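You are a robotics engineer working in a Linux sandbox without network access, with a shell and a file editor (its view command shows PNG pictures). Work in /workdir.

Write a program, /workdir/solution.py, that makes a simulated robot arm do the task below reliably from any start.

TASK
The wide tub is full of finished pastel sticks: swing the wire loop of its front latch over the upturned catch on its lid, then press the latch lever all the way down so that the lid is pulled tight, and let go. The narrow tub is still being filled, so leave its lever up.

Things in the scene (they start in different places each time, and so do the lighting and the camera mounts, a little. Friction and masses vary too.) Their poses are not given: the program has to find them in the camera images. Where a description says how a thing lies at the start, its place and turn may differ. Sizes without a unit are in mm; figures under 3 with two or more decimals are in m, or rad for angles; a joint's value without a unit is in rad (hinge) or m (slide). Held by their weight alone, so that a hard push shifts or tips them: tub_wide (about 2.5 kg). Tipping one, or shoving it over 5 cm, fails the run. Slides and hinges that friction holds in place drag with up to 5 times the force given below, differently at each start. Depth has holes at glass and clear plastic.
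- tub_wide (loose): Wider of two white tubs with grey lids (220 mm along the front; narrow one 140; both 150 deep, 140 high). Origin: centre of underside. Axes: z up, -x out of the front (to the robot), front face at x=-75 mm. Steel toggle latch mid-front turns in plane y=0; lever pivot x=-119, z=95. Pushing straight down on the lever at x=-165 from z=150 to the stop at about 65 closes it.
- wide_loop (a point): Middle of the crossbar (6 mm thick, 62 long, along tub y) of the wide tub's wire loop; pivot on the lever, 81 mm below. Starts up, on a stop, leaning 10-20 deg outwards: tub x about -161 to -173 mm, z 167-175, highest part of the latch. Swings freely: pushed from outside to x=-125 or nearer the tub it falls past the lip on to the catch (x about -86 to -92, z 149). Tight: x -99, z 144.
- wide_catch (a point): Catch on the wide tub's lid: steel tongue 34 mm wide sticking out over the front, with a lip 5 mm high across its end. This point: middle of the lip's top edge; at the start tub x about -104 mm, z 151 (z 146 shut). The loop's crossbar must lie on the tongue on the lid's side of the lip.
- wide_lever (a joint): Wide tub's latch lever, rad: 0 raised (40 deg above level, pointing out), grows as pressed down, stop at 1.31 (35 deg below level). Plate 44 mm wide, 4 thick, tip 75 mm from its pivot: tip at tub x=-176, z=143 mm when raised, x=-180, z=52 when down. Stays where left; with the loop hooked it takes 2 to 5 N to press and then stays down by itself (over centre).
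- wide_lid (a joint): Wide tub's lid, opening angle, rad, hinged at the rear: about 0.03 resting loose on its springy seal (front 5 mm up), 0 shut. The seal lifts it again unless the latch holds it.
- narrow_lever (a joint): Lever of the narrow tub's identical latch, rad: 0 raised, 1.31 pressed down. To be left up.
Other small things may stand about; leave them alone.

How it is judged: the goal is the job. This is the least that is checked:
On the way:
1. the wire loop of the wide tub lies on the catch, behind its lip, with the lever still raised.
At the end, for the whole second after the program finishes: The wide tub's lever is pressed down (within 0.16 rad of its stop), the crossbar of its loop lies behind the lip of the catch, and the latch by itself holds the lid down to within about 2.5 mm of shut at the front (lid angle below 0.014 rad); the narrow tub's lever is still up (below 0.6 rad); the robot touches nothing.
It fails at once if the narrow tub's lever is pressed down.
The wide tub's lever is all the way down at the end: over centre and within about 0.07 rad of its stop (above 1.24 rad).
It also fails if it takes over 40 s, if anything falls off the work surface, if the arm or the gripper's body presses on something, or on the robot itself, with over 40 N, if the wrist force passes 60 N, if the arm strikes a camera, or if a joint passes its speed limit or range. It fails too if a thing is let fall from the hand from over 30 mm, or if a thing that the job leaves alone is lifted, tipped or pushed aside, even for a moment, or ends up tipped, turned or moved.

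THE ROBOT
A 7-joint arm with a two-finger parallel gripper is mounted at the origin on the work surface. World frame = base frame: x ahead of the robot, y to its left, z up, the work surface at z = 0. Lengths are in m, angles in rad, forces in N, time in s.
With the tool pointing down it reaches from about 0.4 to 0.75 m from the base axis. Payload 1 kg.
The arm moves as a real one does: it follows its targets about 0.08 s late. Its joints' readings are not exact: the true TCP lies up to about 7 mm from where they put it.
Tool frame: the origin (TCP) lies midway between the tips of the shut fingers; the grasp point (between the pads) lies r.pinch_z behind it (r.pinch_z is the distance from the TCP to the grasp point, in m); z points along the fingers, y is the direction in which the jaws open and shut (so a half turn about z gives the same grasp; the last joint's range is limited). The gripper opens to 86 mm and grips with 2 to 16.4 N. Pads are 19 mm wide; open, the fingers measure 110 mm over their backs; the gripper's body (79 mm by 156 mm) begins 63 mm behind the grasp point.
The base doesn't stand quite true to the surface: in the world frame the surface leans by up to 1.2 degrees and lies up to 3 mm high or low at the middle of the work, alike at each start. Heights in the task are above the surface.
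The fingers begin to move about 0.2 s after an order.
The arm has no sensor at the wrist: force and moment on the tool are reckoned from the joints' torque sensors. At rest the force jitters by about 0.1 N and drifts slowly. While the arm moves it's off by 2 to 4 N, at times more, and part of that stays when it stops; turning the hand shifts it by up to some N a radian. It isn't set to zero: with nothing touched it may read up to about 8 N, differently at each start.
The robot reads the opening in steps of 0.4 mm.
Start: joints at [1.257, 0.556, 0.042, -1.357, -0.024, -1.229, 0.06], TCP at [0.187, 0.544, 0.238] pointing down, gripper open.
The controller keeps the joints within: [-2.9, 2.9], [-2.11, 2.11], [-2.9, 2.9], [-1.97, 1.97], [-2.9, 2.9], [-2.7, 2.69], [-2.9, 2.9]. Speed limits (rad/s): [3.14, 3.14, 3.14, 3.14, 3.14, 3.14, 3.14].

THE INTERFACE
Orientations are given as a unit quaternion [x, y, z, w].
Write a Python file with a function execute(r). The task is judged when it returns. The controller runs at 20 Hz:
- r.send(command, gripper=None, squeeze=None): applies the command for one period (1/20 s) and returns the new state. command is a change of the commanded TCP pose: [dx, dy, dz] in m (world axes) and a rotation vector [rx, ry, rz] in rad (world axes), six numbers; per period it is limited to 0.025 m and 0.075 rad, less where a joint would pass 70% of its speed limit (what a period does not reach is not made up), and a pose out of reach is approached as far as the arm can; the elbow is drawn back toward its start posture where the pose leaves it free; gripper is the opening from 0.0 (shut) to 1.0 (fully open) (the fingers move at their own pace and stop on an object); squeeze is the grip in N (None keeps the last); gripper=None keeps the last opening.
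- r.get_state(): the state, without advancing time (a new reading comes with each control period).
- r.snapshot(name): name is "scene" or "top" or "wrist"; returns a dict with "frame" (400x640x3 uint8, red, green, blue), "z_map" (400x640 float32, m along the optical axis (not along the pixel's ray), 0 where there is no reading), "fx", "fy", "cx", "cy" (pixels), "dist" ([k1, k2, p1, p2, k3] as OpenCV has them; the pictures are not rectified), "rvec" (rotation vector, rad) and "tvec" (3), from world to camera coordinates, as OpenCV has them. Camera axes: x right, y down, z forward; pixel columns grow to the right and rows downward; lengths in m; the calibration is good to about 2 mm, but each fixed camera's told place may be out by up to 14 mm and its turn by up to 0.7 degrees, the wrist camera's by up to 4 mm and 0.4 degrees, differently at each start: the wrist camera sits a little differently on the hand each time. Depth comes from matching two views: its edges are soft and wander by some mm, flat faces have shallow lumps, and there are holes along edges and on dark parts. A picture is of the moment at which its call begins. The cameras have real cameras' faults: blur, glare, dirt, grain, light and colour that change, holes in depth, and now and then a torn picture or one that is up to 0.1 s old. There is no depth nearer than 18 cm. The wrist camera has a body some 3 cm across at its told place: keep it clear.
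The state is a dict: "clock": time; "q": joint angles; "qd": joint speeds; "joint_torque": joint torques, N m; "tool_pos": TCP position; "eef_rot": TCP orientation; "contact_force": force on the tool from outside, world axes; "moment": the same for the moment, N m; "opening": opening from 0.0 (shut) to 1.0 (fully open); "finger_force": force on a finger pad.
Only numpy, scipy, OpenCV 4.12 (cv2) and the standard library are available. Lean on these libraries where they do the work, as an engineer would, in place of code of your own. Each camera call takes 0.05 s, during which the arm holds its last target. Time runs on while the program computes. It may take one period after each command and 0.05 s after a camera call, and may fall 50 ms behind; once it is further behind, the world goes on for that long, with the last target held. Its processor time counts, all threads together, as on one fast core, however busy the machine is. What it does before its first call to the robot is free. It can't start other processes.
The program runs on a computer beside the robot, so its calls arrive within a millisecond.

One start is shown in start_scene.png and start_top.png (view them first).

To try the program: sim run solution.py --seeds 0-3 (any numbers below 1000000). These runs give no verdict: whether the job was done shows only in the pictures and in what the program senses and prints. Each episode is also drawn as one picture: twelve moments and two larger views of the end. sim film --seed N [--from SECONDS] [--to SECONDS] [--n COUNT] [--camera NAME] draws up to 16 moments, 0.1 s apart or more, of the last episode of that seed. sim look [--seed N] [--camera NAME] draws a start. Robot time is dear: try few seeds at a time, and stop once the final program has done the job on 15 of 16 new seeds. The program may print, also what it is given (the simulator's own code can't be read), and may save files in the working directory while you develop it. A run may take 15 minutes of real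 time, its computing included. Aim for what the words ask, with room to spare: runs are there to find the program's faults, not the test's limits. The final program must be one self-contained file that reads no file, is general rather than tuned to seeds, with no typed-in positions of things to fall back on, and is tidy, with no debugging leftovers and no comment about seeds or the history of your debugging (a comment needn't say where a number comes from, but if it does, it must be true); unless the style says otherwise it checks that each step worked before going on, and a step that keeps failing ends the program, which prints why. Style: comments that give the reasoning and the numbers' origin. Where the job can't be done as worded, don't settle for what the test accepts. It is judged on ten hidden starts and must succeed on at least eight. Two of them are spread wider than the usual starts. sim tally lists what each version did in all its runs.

View /workdir/start_scene.png

View /workdir/start_top.png

```bash
cd /workdir; ls -la; sim --help; sim tally; nproc
```

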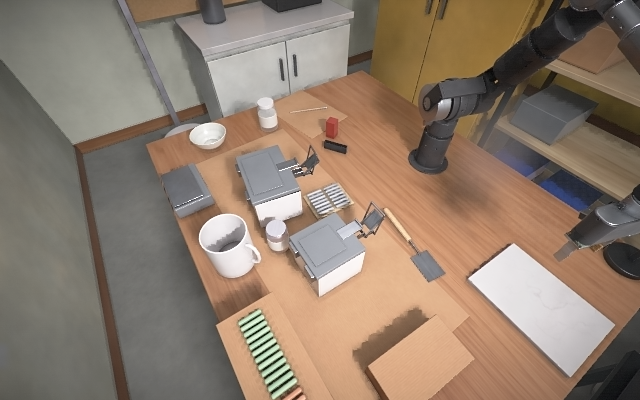

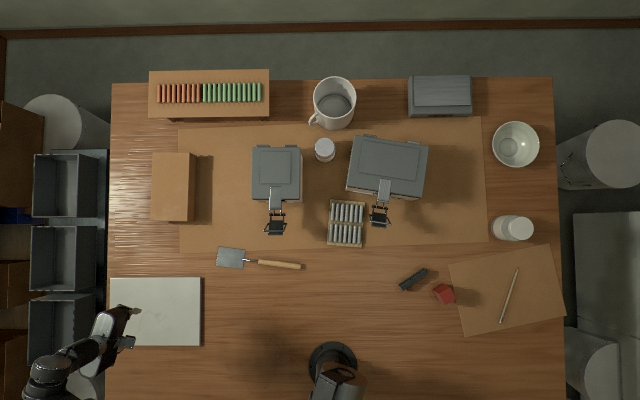

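```text
total 656
drwxr-xr-x  3 agent agent   4096 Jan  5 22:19 .
drwxr-xr-x 23 root  root    4096 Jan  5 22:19 ..
drwxr-xr-x  2 agent agent   4096 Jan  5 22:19 pics
-rw-r--r--  1 agent agent 338272 Jan  1  1970 start_scene.png
-rw-r--r--  1 agent agent 317988 Jan  1  1970 start_top.png
usage: sim [-h] {run,look,film,tally} ...

positional arguments:
  {run,look,film,tally}

options:
  -h, --help            show this help message and exit
no runs yet
4
```

```bash
cd /workdir; sim run -h; sim look -h; sim film -h; for s in 1 2 3 4 5 6; do sim look --seed $s --camera top; done; ls pics
```

```text
usage: sim run [-h] [--seeds SEEDS] [--film] program

positional arguments:
  program

options:
  -h, --help     show this help message and exit
  --seeds SEEDS
  --film
usage: sim look [-h] [--seed SEED] [--camera CAMERA]

options:
  -h, --help       show this help message and exit
  --seed SEED
  --camera CAMERA
usage: sim film [-h] [--seed SEED] [--from START] [--to STOP] [--n N]
                [--camera CAMERA]

options:
  -h, --help       show this help message and exit
  --seed SEED
  --from START
  --to STOP
  --n N
  --camera CAMERA
picture: /workdir/pics/look_1.png
picture: /workdir/pics/look_2.png
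picture: /workdir/pics/look_3.png
picture: /workdir/pics/look_4.png
picture: /workdir/pics/look_5.png
picture: /workdir/pics/look_6.png
look_1.png
look_2.png
look_3.png
look_4.png
look_5.png
look_6.png
```

```bash
cd /workdir; python3 -c "
import cv2,numpy as np
I=[cv2.imread(f'pics/look_{i}.png') for i in range(1,7)];print(I[0].shape)
cv2.imwrite('pics/m.png',np.vstack([np.hstack(I[i:i+2]) for i in (0,2,4)]))"; python3 -c "import matplotlib; print(1)"
```

View /workdir/pics/m.png

```text
(400, 640, 3)
Traceback (most recent call last):
  File "<string>", line 1, in <module>
    import matplotlib; print(1)
    ^^^^^^^^^^^^^^^^^
ModuleNotFoundError: No module named 'matplotlib'
```

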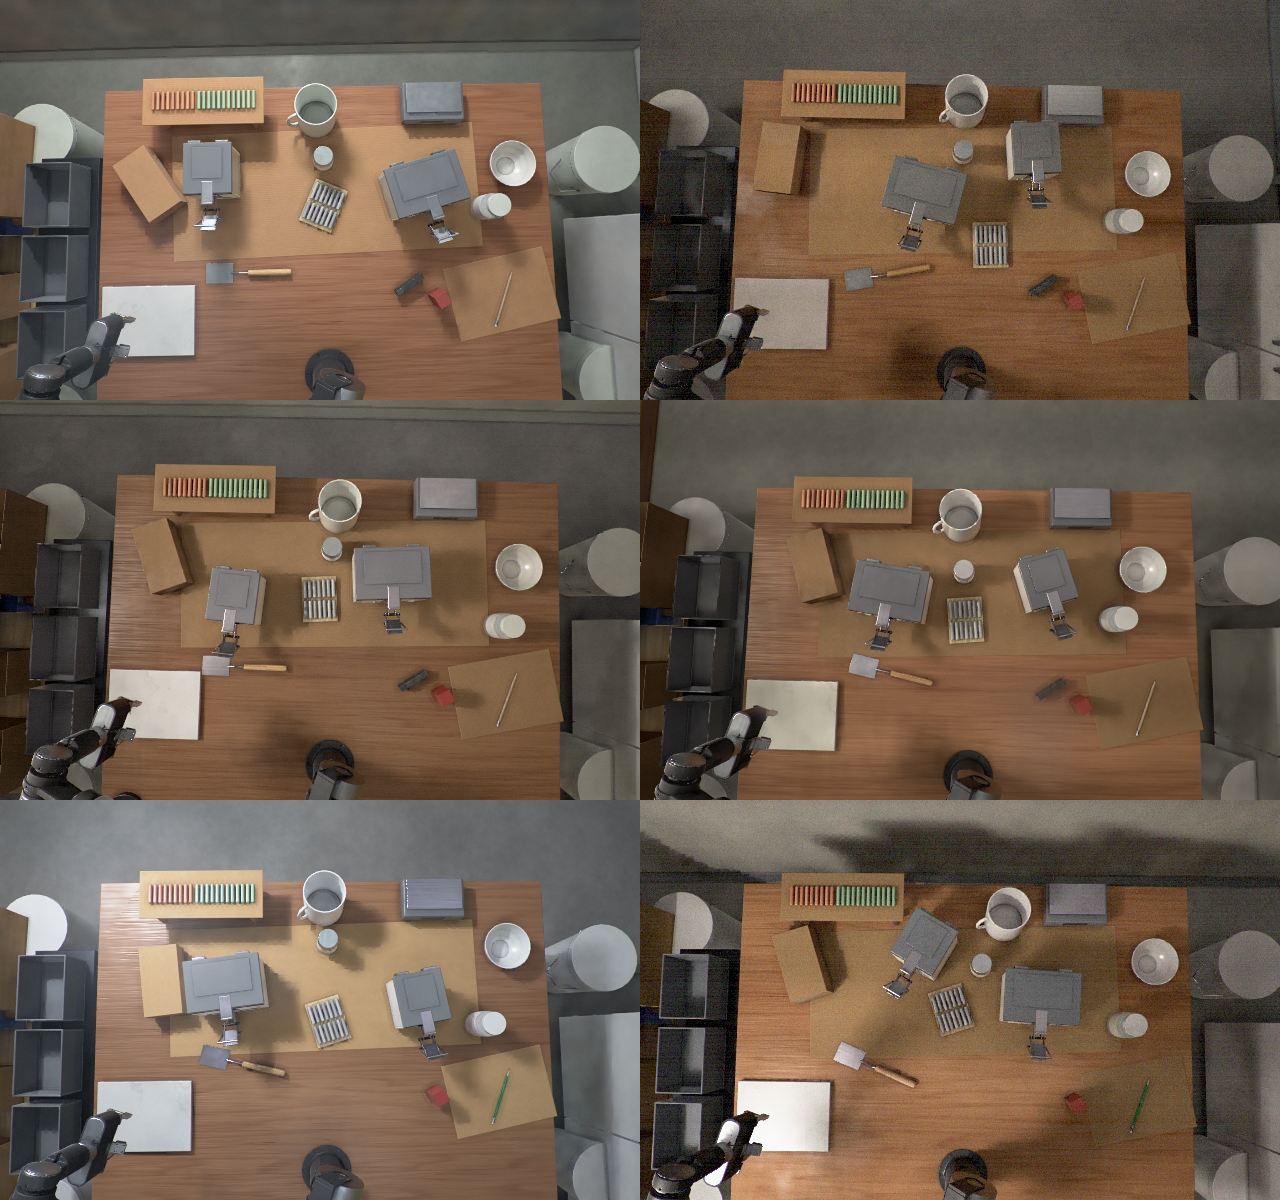

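```bash
cd /workdir; mkdir -p data; cat > grab.py <<'E'
import pickle,time,os
def execute(r):
    s=r.get_state()
    d={n:r.snapshot(n) for n in ("top","scene","wrist")}
    d['top2']=r.snapshot('top')
    d['s']=s
    k=len(os.listdir('data'))
    name='data/g_%d.pkl'%int(abs(d['top']['tvec'][0])*1e7)
    pickle.dump(d,open(name,'wb'))
    print(name,s,r.pinch_z, [a for a in dir(r) if a[0]!='_'])
    for n in ("top","scene","wrist"): print(n,{k:v for k,v in d[n].items() if k not in('frame','z_map')})
E
sim run grab.py --seeds 0-2; sim run grab.py --seeds 5-6 | cut -c1-150; ls data pics
```

```text
seed 0: ran (1.5 s)
  peaks (forces smoothed over 0.04 s; joint_speed as a share of its limit): {'wrist_N': 1.52, 'joint_speed': 0.01}
  printed:
    data/g_165750.pkl {'clock': 0.0, 'q': array([ 1.25669727,  0.56686872,  0.04393309, -1.36637883, -0.02119805,
           -1.22955166,  0.06033382]), 'qd': array([-0.00351959,  0.01314991,  0.00129845, -0.00989183,  0.00206692,
            0.00137036,  0.00030476]), 'joint_torque': array([  0.3509353 , -30.57038411,  -1.4210235 ,   8.95459081,
            -0.35007276,  -0.48195578,  -0.06658148]), 'tool_pos': array([0.18383654, 0.53996323, 0.2288501 ]), 'eef_rot': array([ 0.81354948,  0.58140084, -0.00921335,  0.00504235]), 'contact_force': array([ 1.32515863,  1.04965681, -1.66266129]), 'moment': array([ 0.13136752, -0.29532523, -0.08282706]), 'finger_force': 0.0, 'opening': 1.0016366612111294} 0.0115 ['Unreachable', 'get_state', 'pinch_z', 'send', 'snapshot']
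    top {'fx': 386.4222222222222, 'fy': 386.5611111111111, 'cx': 321.1, 'cy': 199.57777777777778, 'dist': array([ 8.700e-03, -5.664e-02, -3.500e-04,  8.000e-05,  3.764e-02]), 'rvec': array([ 2.17354996, -2.20159156,  0.08542834]), 'tvec': array([0.01657505, 0.56088991, 1.22967494])}
    scene {'fx': 290.55555555555554, 'fy': 290.55555555555554, 'cx': 319.77777777777777, 'cy': 199.77777777777777, 'dist': array([0., 0., 0., 0., 0.]), 'rvec': array([ 0.7763692 ,  2.68620247, -0.92161392]), 'tvec': array([ 0.43152568, -0.16182884,  1.20195751])}
    wrist {'fx': 392.68, 'fy': 392.18, 'cx': 327.41, 'cy': 203.48, 'dist': array([-5.493e-02,  6.111e-02, -2.000e-05,  1.050e-03, -2.057e-02]), 'rvec': array([-2.80152162,  0.46558385,  0.07346115]), 'tvec': array([0.02241461, 0.50617481, 0.55126444])}
seed 1: ran (1.5 s)
  peaks (forces smoothed over 0.04 s; joint_speed as a share of its limit): {'wrist_N': 1.52, 'joint_speed': 0.01}
  printed:
    data/g_429380.pkl {'clock': 0.0, 'q': array([ 1.25671846,  0.56688814,  0.04390354, -1.36639992, -0.02119206,
           -1.22949561,  0.06029193]), 'qd': array([-0.003432  ,  0.01337234,  0.00244114, -0.00937369,  0.00214211,
            0.00091573,  0.00047636]), 'joint_torque': array([  0.07691085, -29.78618095,  -1.40035539,   9.80515719,
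            -0.67231821,   0.32019765,  -0.06809396]), 'tool_pos': array([0.18383857, 0.5399674 , 0.22883323]), 'eef_rot': array([ 0.81353901,  0.58141564, -0.00920479,  0.00504105]), 'contact_force': array([-0.25735471, -2.06822152, -0.45754335]), 'moment': array([-0.07974045,  0.01654242, -0.07904361]), 'finger_force': 0.0, 'opening': 1.0016366612111294} 0.0115 ['Unreachable', 'get_state', 'pinch_z', 'send', 'snapshot']
    top {'fx': 386.4222222222222, 'fy': 386.5611111111111, 'cx': 321.1, 'cy': 199.57777777777778, 'dist': array([ 8.700e-03, -5.664e-02, -3.500e-04,  8.000e-05,  3.764e-02]), 'rvec': array([ 2.15677502, -2.20103244,  0.08704489]), 'tvec': array([0.042938  , 0.54510323, 1.24187237])}
    scene {'fx': 290.55555555555554, 'fy': 290.55555555555554, 'cx': 319.77777777777777, 'cy': 199.77777777777777, 'dist': array([0., 0., 0., 0., 0.]), 'rvec': array([ 0.82127525,  2.67022518, -0.92046113]), 'tvec': array([ 0.42862536, -0.19013861,  1.16394912])}
    wrist {'fx': 392.68, 'fy': 392.18, 'cx': 327.41, 'cy': 203.48, 'dist': array([-5.493e-02,  6.111e-02, -2.000e-05,  1.050e-03, -2.057e-02]), 'rvec': array([-2.80152162,  0.46558385,  0.07346115]), 'tvec': array([0.02241633, 0.50617539, 0.55126288])}
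seed 2: ran (1.5 s)
  peaks (forces smoothed over 0.04 s; joint_speed as a share of its limit): {'wrist_N': 1.52, 'joint_speed': 0.01}
  printed:
    data/g_22690.pkl {'clock': 0.0, 'q': array([ 1.25674698,  0.56688887,  0.04391717, -1.3663808 , -0.02121512,
           -1.22947861,  0.06030606]), 'qd': array([-0.0025473 ,  0.0136113 ,  0.0021534 , -0.01032847,  0.00206817,
            0.00061013,  0.00029122]), 'joint_torque': array([-3.32222026e-01, -3.06517542e+01, -2.03856143e+00,  9.52622942e+00,
           -8.41246913e-01, -1.01928560e-01,  2.66842076e-03]), 'tool_pos': array([0.18382729, 0.53998742, 0.2288391 ]), 'eef_rot': array([ 0.81352944,  0.58142936, -0.00918623,  0.00503567]), 'contact_force': array([-0.11246507,  0.08959727, -1.71095549]), 'moment': array([ 0.05187914,  0.12192137, -0.00116885]), 'finger_force': 0.0, 'opening': 1.0016366612111294} 0.0115 ['Unreachable', 'get_state', 'pinch_z', 'send', 'snapshot']
    top {'fx': 386.4222222222222, 'fy': 386.5611111111111, 'cx': 321.1, 'cy': 199.57777777777778, 'dist': array([ 8.700e-03, -5.664e-02, -3.500e-04,  8.000e-05,  3.764e-02]), 'rvec': array([ 2.2066776 , -2.18010269,  0.11820034]), 'tvec': array([0.002269  , 0.56422286, 1.25732006])}
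    scene {'fx': 290.55555555555554, 'fy': 290.55555555555554, 'cx': 319.77777777777777, 'cy': 199.77777777777777, 'dist': array([0., 0., 0., 0., 0.]), 'rvec': array([ 0.80593188,  2.67863521, -0.96111566]), 'tvec': array([ 0.44731705, -0.17921364,  1.19484283])}
    wrist {'fx': 392.68, 'fy': 392.18, 'cx': 327.41, 'cy': 203.48, 'dist': array([-5.493e-02,  6.111e-02, -2.000e-05,  1.050e-03, -2.057e-02]), 'rvec': array([-2.80152162,  0.46558385,  0.07346115]), 'tvec': array([0.02241641, 0.50617661, 0.55126218])}
3 run
seed 5: ran (1.5 s)
  peaks (forces smoothed over 0.04 s; joint_speed as a share of its limit): {'wrist_N': 1.52, 'joint_speed': 0.01}
  printed:
    data/g_219888.pkl {'clock': 0.0, 'q': array([ 1.25672803,  0.56686656,  0.04390568, -1.36641553, -0.02118362,
           -1.22953485,  0.06026033]), 'qd': array([-0.00321442,  0.01286704,  0.0019766 , -0.00990116,  0.002042  ,
           -0.00029429, -0.0001357 ]), 'joint_torque': array([ -0.43574064, -30.0969105 ,  -1.86650442,   9.68909574,
            -0.5946646 ,   0.36227315,   0.19537442]), 'tool_pos': array([0.18382518, 0.53995313, 0.22884028]), 'eef_rot': array([ 0.81352708,  0.5814
    top {'fx': 386.4222222222222, 'fy': 386.5611111111111, 'cx': 321.1, 'cy': 199.57777777777778, 'dist': array([ 8.700e-03, -5.664e-02, -3.500e-04,  
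    scene {'fx': 290.55555555555554, 'fy': 290.55555555555554, 'cx': 319.77777777777777, 'cy': 199.77777777777777, 'dist': array([0., 0., 0., 0., 0.])
    wrist {'fx': 392.68, 'fy': 392.18, 'cx': 327.41, 'cy': 203.48, 'dist': array([-5.493e-02,  6.111e-02, -2.000e-05,  1.050e-03, -2.057e-02]), 'rvec'
seed 6: ran (1.5 s)
  peaks (forces smoothed over 0.04 s; joint_speed as a share of its limit): {'wrist_N': 1.52, 'joint_speed': 0.01}
  printed:
    data/g_19580.pkl {'clock': 0.0, 'q': array([ 1.25669536,  0.56686308,  0.04390491, -1.3663923 , -0.02122216,
           -1.22948227,  0.060297  ]), 'qd': array([-0.00288117,  0.0130851 ,  0.00160334, -0.00970627,  0.0018999 ,
            0.00030454,  0.00026828]), 'joint_torque': array([ -0.73192001, -29.56019479,  -2.35979213,   8.23751113,
            -0.66060322,  -0.58186311,   0.19640397]), 'tool_pos': array([0.18386147, 0.53997002, 0.22885108]), 'eef_rot': array([ 0.8135441 ,  0.5814
    top {'fx': 386.4222222222222, 'fy': 386.5611111111111, 'cx': 321.1, 'cy': 199.57777777777778, 'dist': array([ 8.700e-03, -5.664e-02, -3.500e-04,  
    scene {'fx': 290.55555555555554, 'fy': 290.55555555555554, 'cx': 319.77777777777777, 'cy': 199.77777777777777, 'dist': array([0., 0., 0., 0., 0.])
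    wrist {'fx': 392.68, 'fy': 392.18, 'cx': 327.41, 'cy': 203.48, 'dist': array([-5.493e-02,  6.111e-02, -2.000e-05,  1.050e-03, -2.057e-02]), 'rvec'
2 run
data:
g_165750.pkl
g_19580.pkl
g_219888.pkl
g_22690.pkl
g_429380.pkl

pics:
look_1.png
look_2.png
look_3.png
look_4.png
look_5.png
look_6.png
m.png
```

```bash
cd /workdir; cat > v.py <<'E'
import pickle,glob,cv2,numpy as np
from scipy.spatial.transform import Rotation as Rot
def cloud(s):
    h,w=s['z_map'].shape
    u,v=np.meshgrid(np.arange(w,dtype=np.float32),np.arange(h,dtype=np.float32))
    K=np.array([[s['fx'],0,s['cx']],[0,s['fy'],s['cy']],[0,0,1]])
    n=cv2.undistortPoints(np.stack([u,v],-1).reshape(-1,1,2),K,s['dist']).reshape(h,w,2)
    p=np.dstack([n,np.ones((h,w))])*s['z_map'][...,None]
    R=cv2.Rodrigues(s['rvec'])[0]
    return (p-s['tvec'])@R
def hm(s,lo=-.01,hi=.2):
    P=cloud(s);c=cv2.applyColorMap(np.clip((P[...,2]-lo)/(hi-lo)*255,0,255).astype(np.uint8),cv2.COLORMAP_TURBO);c[s['z_map']==0]=0
    return c
if __name__=='__main__':
  o=[]
  for f in sorted(glob.glob('data/g_*')):
    d=pickle.load(open(f,'rb'))
    o.append(cv2.resize(hm(d['top'])[50:290,110:560],None,fx=1.6,fy=1.6,interpolation=0))
  w=d['wrist'];o.append(cv2.resize(w['frame'][...,::-1],o[0].shape[1::-1]))
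  cv2.imwrite('pics/m.png',np.vstack([np.hstack(o[i:i+2]) for i in (0,2,4)]))
  R=cv2.Rodrigues(w['rvec'])[0];c=-R.T@w['tvec'];T=Rot.from_quat(d['s']['eef_rot']).as_matrix()
  print(T,T.T@(c-d['s']['tool_pos']),T.T@R.T,sep='\n')
  for n in('top','scene'):
    w=d[n];R=cv2.Rodrigues(w['rvec'])[0];print(-R.T@w['tvec'])
E
python3 v.py
```

View /workdir/pics/m.png

```text
[[ 0.32374226  0.9461014  -0.00911502]
 [ 0.9459158  -0.32386089 -0.0189058 ]
 [-0.02083881 -0.00250144 -0.99977972]]
[ 0.07493738 -0.02149683 -0.14650544]
[[ 2.12599760e-04 -9.59875859e-01 -2.80425196e-01]
 [ 9.99999268e-01 -1.29922877e-04  1.20284996e-03]
 [-1.19102029e-03 -2.80425246e-01  9.59875129e-01]]
[0.44295069 0.0308362  1.28221372]
[0.84898439 0.47221548 0.79428458]
```

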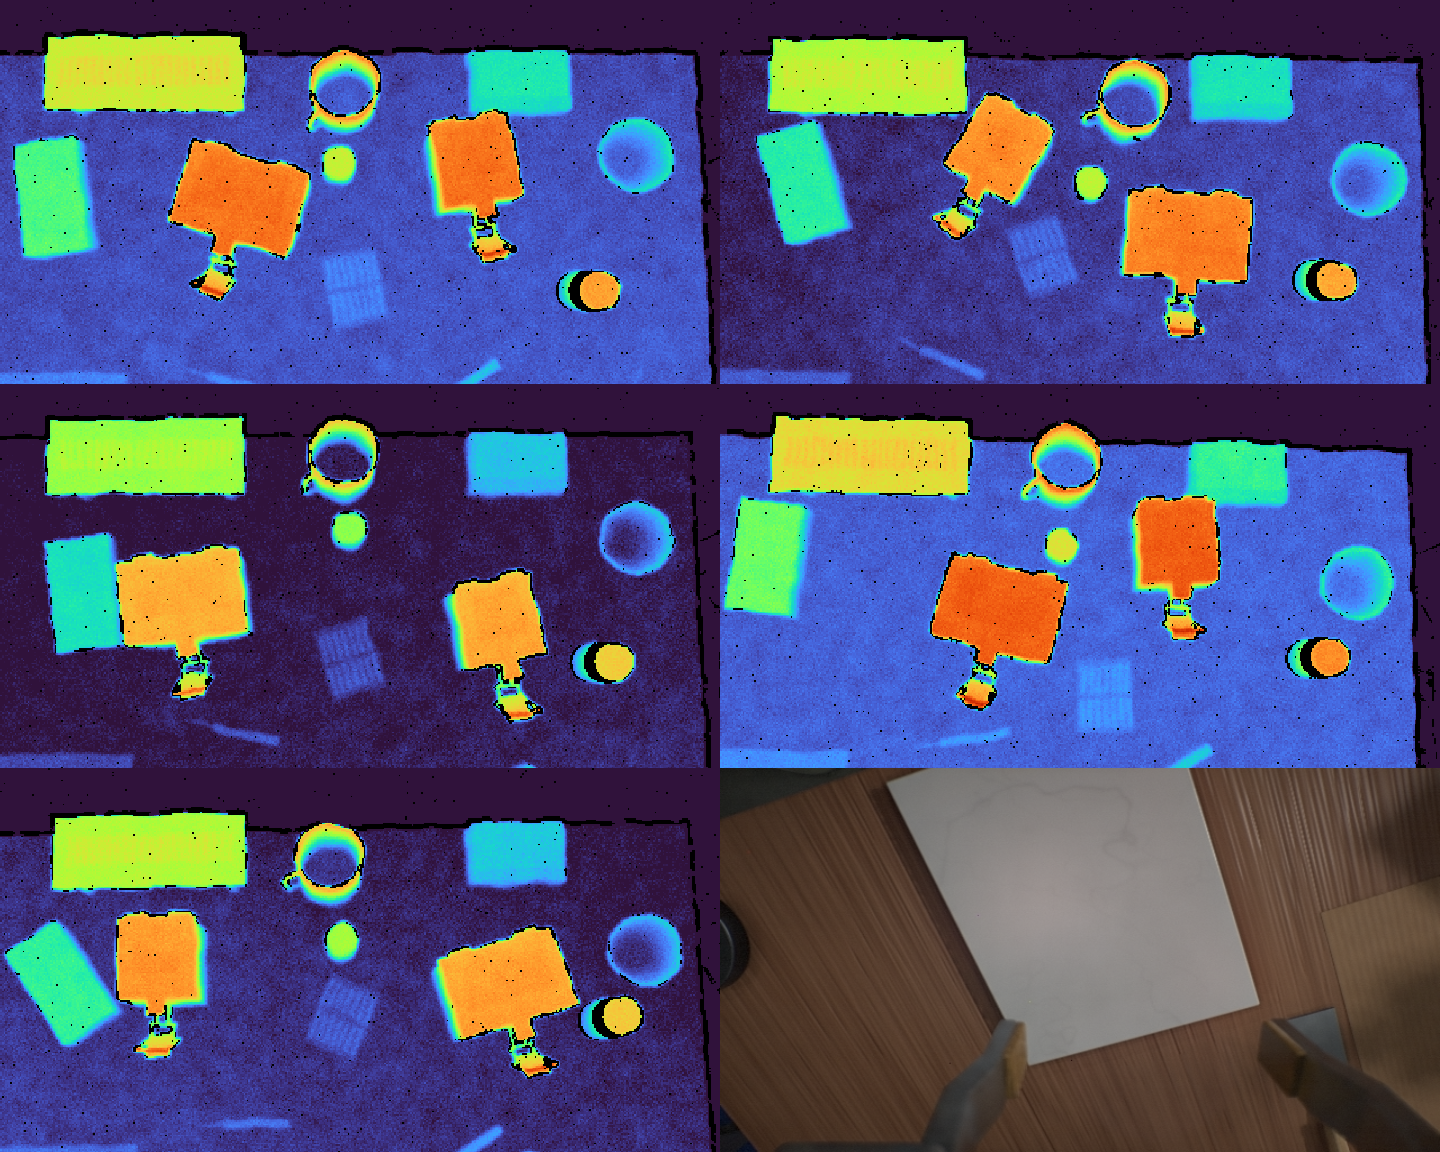

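```bash
cd /workdir; cat > base.py <<'E'
import cv2
import numpy as np
from scipy.spatial.transform import Rotation as Rot
DT=0.05
def cloud(s):
    h,w=s['z_map'].shape
    u,v=np.meshgrid(np.arange(0,w,2,dtype=np.float32),np.arange(0,h,2,dtype=np.float32))
    K=np.array([[s['fx'],0,s['cx']],[0,s['fy'],s['cy']],[0,0,1]])
    n=cv2.undistortPoints(np.stack([u,v],-1).reshape(-1,1,2),K,s['dist']).reshape(-1,2)
    z=s['z_map'][::2,::2].ravel()
    p=np.c_[n,np.ones(len(n))]*z[:,None]
    return (p[z>0]-s['tvec'])@cv2.Rodrigues(s['rvec'])[0]
def plane(P):
    P=P[(np.abs(P[:,2])<.05)][::3]
    A=np.c_[P[:,:2],np.ones(len(P))];c=np.array([0,0,np.median(P[:,2])])
    for t in(.02,.012,.008,.005,.004):
        k=np.abs(P[:,2]-A@c)<t;c=np.linalg.lstsq(A[k],P[k,2],rcond=None)[0]
    return c
def coarse(s):
    P=cloud(s);P=P[(P[:,0]>.15)&(P[:,0]<.95)&(np.abs(P[:,1])<.65)]
    c=plane(P);h=P[:,2]-P[:,:2]@c[:2]-c[2]
    Q=P[(h>.13)&(h<.165)];cell=.005;o=np.array([.15,-.65])
    g=np.zeros((161,261),np.uint8);ij=np.round((Q[:,:2]-o)/cell).astype(int);g[ij[:,0],ij[:,1]]=1
    g=cv2.morphologyEx(g,cv2.MORPH_CLOSE,np.ones((3,3))).astype(np.float32)
    X,Y=np.mgrid[-36:37,-36:37]*cell;best=(-9,)
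    for a in np.radians(np.arange(-75,76,3)):
        x=X*np.cos(a)+Y*np.sin(a);y=-X*np.sin(a)+Y*np.cos(a)
        d=np.maximum(abs(x)-.075,abs(y)-.11);i=d<0;ring=(d>.005)&(d<.03)
        m=cv2.filter2D(g,-1,(i/i.sum()-ring/ring.sum()).astype(np.float32),borderType=cv2.BORDER_CONSTANT)
        _,v,_,l=cv2.minMaxLoc(m)
        if v>best[0]:best=(v,o+cell*np.array(l[::-1]),a)
    return best,c
class Arm:
    def __init__(s,r):
        s.r=r;s.st=r.get_state();s.p=s.st['tool_pos'].copy();s.R=Rot.from_quat(s.st['eef_rot'])
    def step(s,p,R,**k):
        s.st=s.r.send(np.r_[p-s.p,(R*s.R.inv()).as_rotvec()],**k);s.p=p.copy();s.R=R
    def move(s,p,R,v=.25,w=.8,**k):
        p0,R0=s.p.copy(),s.R;rv=(R*R0.inv()).as_rotvec()
        n=int(max(np.linalg.norm(p-p0)/v,np.linalg.norm(rv)/w,.3)/DT)+1
        for t in np.arange(1,n+1)/n:
            t=t*t*(3-2*t);s.step(p0+t*(p-p0),Rot.from_rotvec(t*rv)*R0,**k)
    def wait(s,n):
        for _ in range(n):s.step(s.p,s.R)
E
cat > t.py <<'E'
from base import *
import pickle,glob,time
for f in sorted(glob.glob('data/g_*')):
    d=pickle.load(open(f,'rb'));t=time.time();print(coarse(d['top']),time.time()-t); print('  ',coarse(d['scene']))
E
python3 t.py
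cat base.py - > grab2.py <<'E'
import pickle
def execute(r):
    a=Arm(r);(v,c,yaw),pl=coarse(r.snapshot('top'));print(v,c,yaw)
    T=Rot.from_euler('z',yaw);W=lambda *p:np.r_[c,0]+T.apply(p)
    D=T*Rot.from_euler('x',np.pi)
    a.move(a.p+[0,0,.08],a.R,gripper=1)
    out=[]
    for p,g in(((-.08,-.02,.32),1),((-.13,-.02,.26),1),((-.13,-.02,.26),0),((-.2,0,.24),0)):
        a.move(W(*p),D,gripper=g);a.wait(20)
        print(a.st['clock'],np.round((a.st['tool_pos']-a.p)*1e3,1),np.round((Rot.from_quat(a.st['eef_rot'])*D.inv()).as_rotvec(),3),a.st['q'].round(2),a.st['contact_force'].round(1),a.st['opening'])
        out.append((r.snapshot('wrist'),a.st,r.snapshot('scene')))
    pickle.dump((c,yaw,out),open('data/w_%d.pkl'%int(abs(c[1])*1e3),'wb'))
    a.move(np.r_[c/np.linalg.norm(c)*.25,.22],D,v=.1);a.wait(10);print(np.linalg.norm(a.st['tool_pos'][:2]),a.st['tool_pos'],a.st['q'].round(2),np.round((Rot.from_quat(a.st['eef_rot'])*D.inv()).as_rotvec(),3))
E
sim run grab2.py --seeds 1-2; ls data pics
```

```text
((0.9411541223526001, array([0.63, 0.19]), np.float64(-0.3141592653589793)), array([-0.00768605, -0.00227455,  0.01288921])) 0.1062629222869873
   ((0.9301442503929138, array([0.62, 0.19]), np.float64(-0.3141592653589793)), array([-0.01228495,  0.0045967 ,  0.01309313]))
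((0.9409005045890808, array([ 0.56, -0.23]), np.float64(-0.10471975511965978)), array([-0.0036759 , -0.01029278,  0.00405123])) 0.10251808166503906
   ((0.9085816144943237, array([ 0.58, -0.22]), np.float64(-0.05235987755982989)), array([ 4.08644661e-05, -7.24295011e-04,  8.16788892e-03]))
((0.9276354312896729, array([0.59 , 0.305]), np.float64(0.10471975511965978)), array([-0.00622271, -0.0031537 , -0.00481371])) 0.09986996650695801
   ((0.9315431714057922, array([0.595, 0.3  ]), np.float64(0.15707963267948966)), array([-0.00927576, -0.01018425,  0.01822652]))
((0.9420264959335327, array([0.58 , 0.125]), np.float64(-0.2617993877991494)), array([-0.00136157, -0.00146087,  0.0147725 ])) 0.10013794898986816
   ((0.9242349863052368, array([0.57 , 0.135]), np.float64(-0.2617993877991494)), array([-0.00560092,  0.00604171, -0.00636262]))
((0.9314175844192505, array([ 0.58 , -0.285]), np.float64(0.2617993877991494)), array([-0.00866151,  0.00543604,  0.00214226])) 0.1020050048828125
   ((0.9185307621955872, array([ 0.6, -0.3]), np.float64(0.2617993877991494)), array([-0.00291401,  0.00069598, -0.00117858]))
seed 1: ran (14.17 s, 0.07 s of it while the program computed)
  peaks (forces smoothed over 0.04 s; joint_speed as a share of its limit): {'wrist_N': 3.33, 'joint_speed': 0.7}
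  printed:
    0.9314175844192505 [ 0.58  -0.285] 0.2617993877991494
    5.175 [2.9 3.8 9.7] [ 0.003 -0.021 -0.001] [-0.47  0.61 -0.12 -1.03  0.08 -1.5  -0.83] [-4.9 -2.   0.4] 1.0016366612111294
    6.625 [2.9 3.8 9.7] [ 0.003 -0.021 -0.001] [-0.54  0.54 -0.08 -1.3   0.06 -1.29 -0.89] [-5.5 -1.5  0.7] 1.0016366612111294
    8.025 [2.9 3.9 9.7] [ 0.003 -0.021 -0.001] [-0.57  0.53 -0.03 -1.31  0.03 -1.28 -0.87] [-5.2 -1.5  0.6] 0.004173486088379705
    9.475 [2.9 3.9 9.2] [ 0.004 -0.02  -0.001] [-0.63  0.43 -0.06 -1.54  0.05 -1.16 -0.96] [-4.3 -2.1  1.1] 0.004173486088379705
    0.26141270820853324 [ 0.2358244  -0.1127983   0.23772783] [ 0.46  0.94 -1.65 -1.97  0.97 -1.41 -1.74] [ 0.011 -0.012 -0.005]
seed 2: ran (11.67 s, 0.07 s of it while the program computed)
  peaks (forces smoothed over 0.04 s; joint_speed as a share of its limit): {'wrist_N': 3.34, 'joint_speed': 0.7}
  printed:
    0.9420264959335327 [0.58  0.125] -0.2617993877991494
    3.575 [2.9 3.9 9.7] [-0.008 -0.019 -0.001] [ 0.45  0.43 -0.21 -1.33  0.08 -1.38  0.5 ] [-0.8 -1.8 -0.5] 1.0016366612111294
    5.025 [3.  3.8 9.7] [-0.008 -0.02  -0.001] [ 0.49  0.36 -0.18 -1.6   0.05 -1.17  0.57] [-0.1 -0.4  0.7] 1.0016366612111294
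    6.425 [2.9 3.8 9.6] [-0.008 -0.019 -0.001] [ 0.47  0.35 -0.14 -1.61  0.04 -1.17  0.59] [-0.8 -0.5  1.1] 0.004173486088379705
    7.875 [2.9 3.4 9.8] [-0.008 -0.02  -0.001] [ 0.61  0.28 -0.13 -1.77  0.02 -1.08  0.73] [-3.1 -0.9 -1.6] 0.004173486088379705
    0.2625265948409972 [0.25550789 0.06029869 0.23465265] [ 1.15  0.97 -1.65 -1.97  0.97 -1.4  -0.52] [-0.01  -0.002 -0.009]
seed 1 drawn, picture: /workdir/pics/film_7_1.png
seed 2 drawn, picture: /workdir/pics/film_7_2.png
2 run
data:
g_165750.pkl
g_19580.pkl
g_219888.pkl
g_22690.pkl
g_429380.pkl
w_125.pkl
w_285.pkl

pics:
film_7_1.png
film_7_2.png
look_1.png
look_2.png
look_3.png
look_4.png
look_5.png
look_6.png
m.png
```

```bash
cd /workdir; cat > v2.py <<'E'
from v import *
o=[]
for f in sorted(glob.glob('data/w_*')):
    c,yaw,out=pickle.load(open(f,'rb'))
    o=[np.hstack([s['frame'][...,::-1],hm(s,.04,.19)]) for s,st,_ in out]
    cv2.imwrite('pics/'+f[5:-4]+'.png',np.vstack(o))
E
python3 v2.py
```

View /workdir/pics/w_125.png

View /workdir/pics/w_285.png

View /workdir/pics/film_7_1.png

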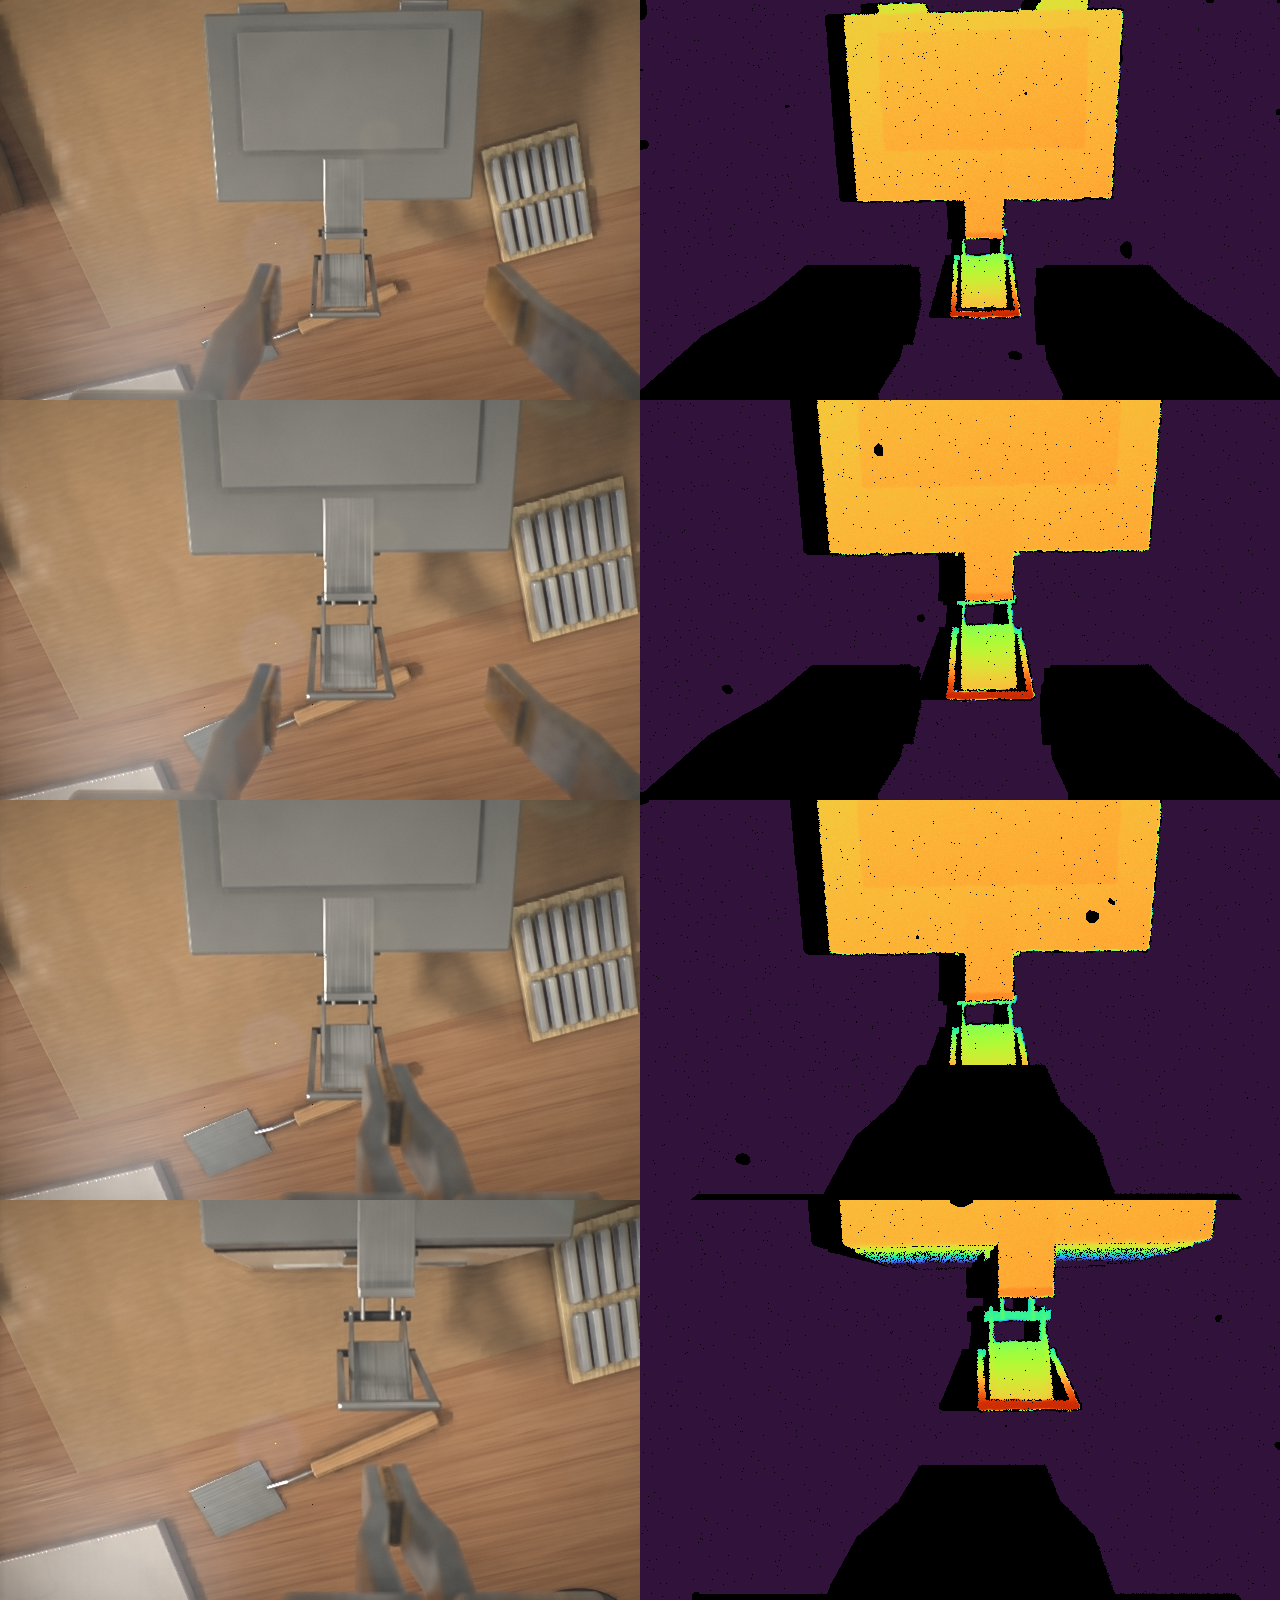

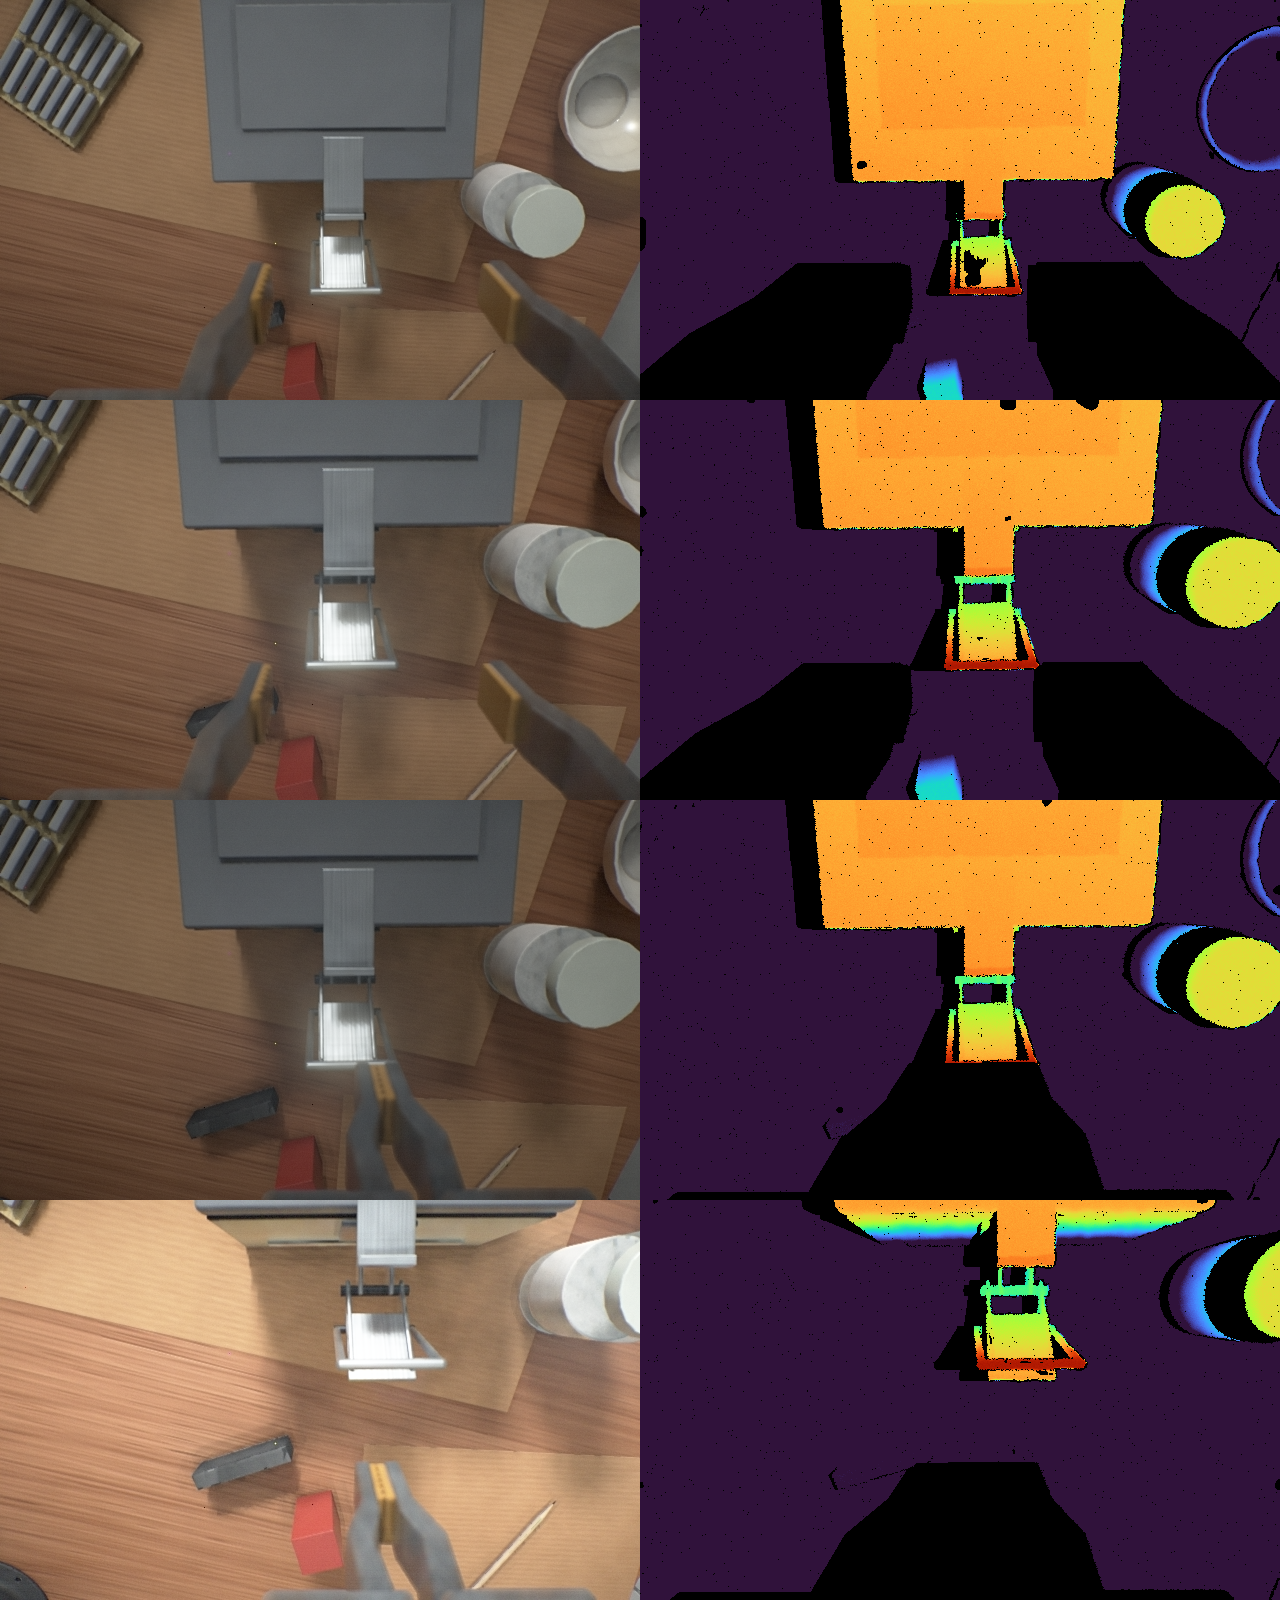

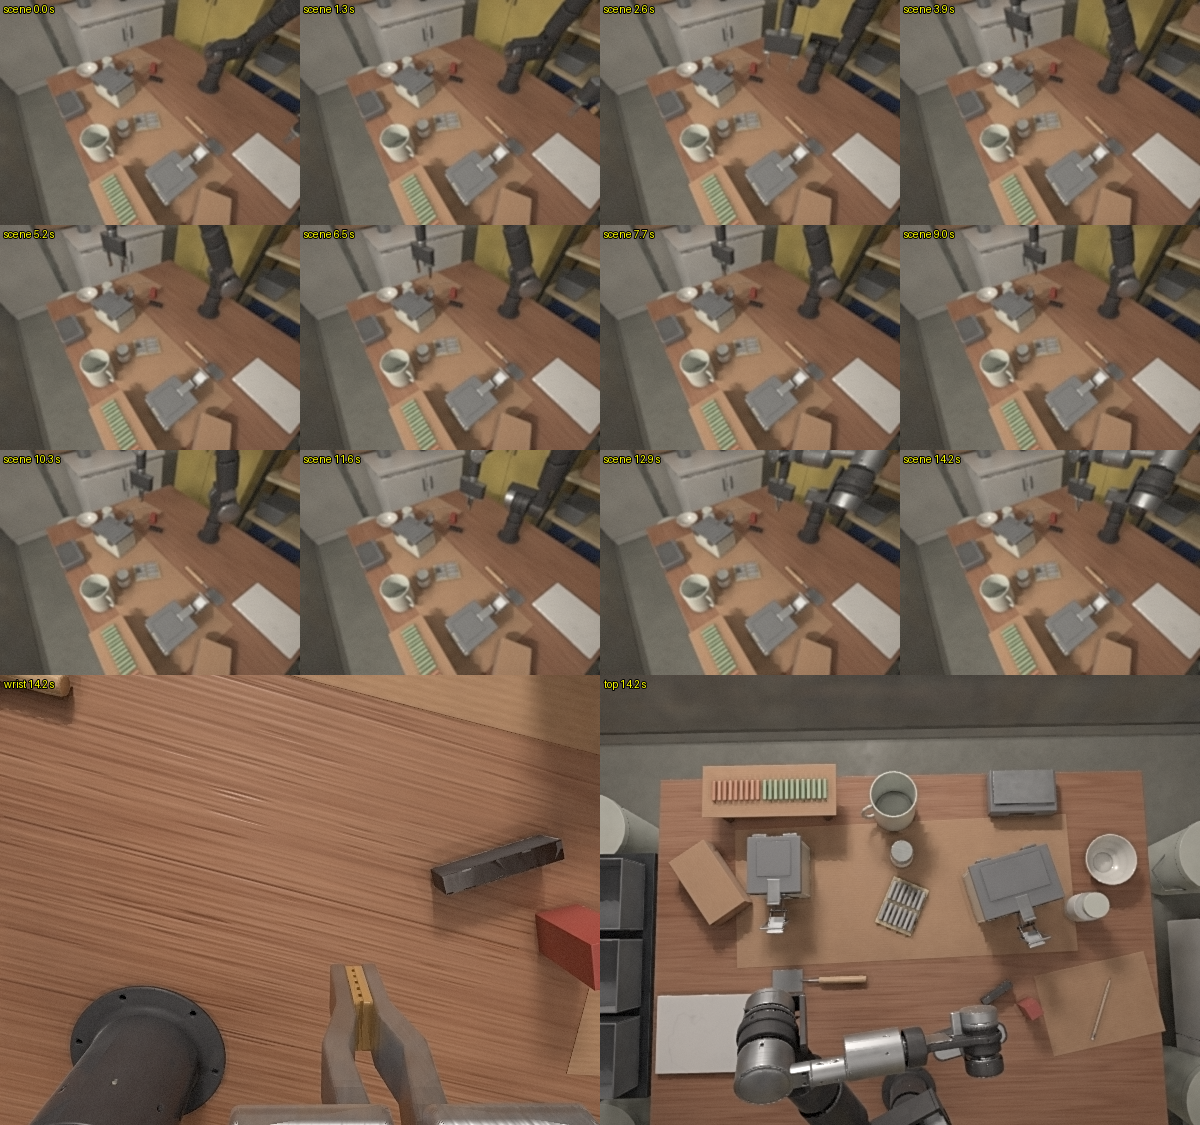

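```bash
cd /workdir; cat > v3.py <<'E'
from v import *
from base import plane
def side(Q,S=5):
    im=np.full((150*S,140*S,3),255,np.uint8)
    for x in range(-200,-59,10):
        cv2.line(im,((x+200)*S,0),((x+200)*S,999),(220,)*3);cv2.putText(im,str(x),((x+200)*S,10),0,.35,(0,0,0))
    for z in range(40,190,10):
        cv2.line(im,(0,(190-z)*S),(999,(190-z)*S),(220,)*3);cv2.putText(im,str(z),(0,(190-z)*S),0,.35,(0,0,0))
    for lo,hi,col in((40,100,(0,200,0)),(22,40,(255,0,0)),(0,14,(0,0,255))):
        q=Q*1e3;q=q[(abs(q[:,1])>=lo)&(abs(q[:,1])<hi)]
        u=((q[:,0]+200)*S).astype(int);v=((190-q[:,2])*S).astype(int);k=(u>=0)&(u<140*S)&(v>=0)&(v<150*S);im[v[k],u[k]]=col
    return im
if __name__=='__main__':
  rows=[]
  for f in sorted(glob.glob('data/w_*')):
    c,yaw,out=pickle.load(open(f,'rb'));ims=[]
    for i in (0,1,3):
        s=out[i][0];P=cloud(s)[s['z_map']>0];pl=plane(P)
        Q=Rot.from_euler('z',-yaw).apply(P-np.r_[c,0]);Q[:,2]=P[:,2]-P[:,:2]@pl[:2]-pl[2]
        L=Q[(Q[:,2]>.136)&(Q[:,2]<.16)&(abs(Q[:,1])<.135)]
        if i<3:
          ys=np.r_[-.09:-.04:.005,.04:.09:.005];xs=[np.percentile(L[abs(L[:,1]-y)<.0025,0],.3) for y in ys];k=np.polyfit(ys,xs,1)
        Q2=Rot.from_euler('z',k[0]).apply(Q-[k[1],0,0]);L=Rot.from_euler('z',k[0]).apply(L-[k[1],0,0])
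        if i<3:
          e=np.percentile(L[(L[:,0]>.01)&(L[:,0]<.06),1],[.2,99.8])
        print(pl.round(4),(pl[:2]@c+pl[2]).round(4),k.round(4),e.mean().round(4),np.ptp(e).round(4),np.percentile(L[abs(L[:,1])<.04,0],99.9))
        ims.append(side(Q2-[.075,e.mean(),0],4))
    rows.append(np.hstack(ims))
  cv2.imwrite('pics/m.png',np.vstack(rows))
E
python3 v3.py
```

View /workdir/pics/m.png

```text
[-0.0184 -0.0091  0.0096] -0.0022 [-0.0131 -0.0938] -0.0082 0.223 0.15303060932972243
[-0.0176 -0.0102  0.0091] -0.0024 [ 0.0348 -0.0983] -0.0069 0.2231 0.10280246627112395
[-0.0171 -0.0121  0.0088] -0.0027 [ 0.0348 -0.0983] -0.0069 0.2231 0.028763316021058638
[-0.017   0.0063  0.013 ] 0.0013 [ 0.0267 -0.0767] -0.0079 0.2233 0.14637680252882082
[-0.0162  0.0067  0.0124] 0.0011 [ 0.0354 -0.0783] -0.0078 0.223 0.08405231085740864
[-0.016   0.0064  0.0116] 0.0005 [ 0.0354 -0.0783] -0.0078 0.223 0.009961016932112227
```

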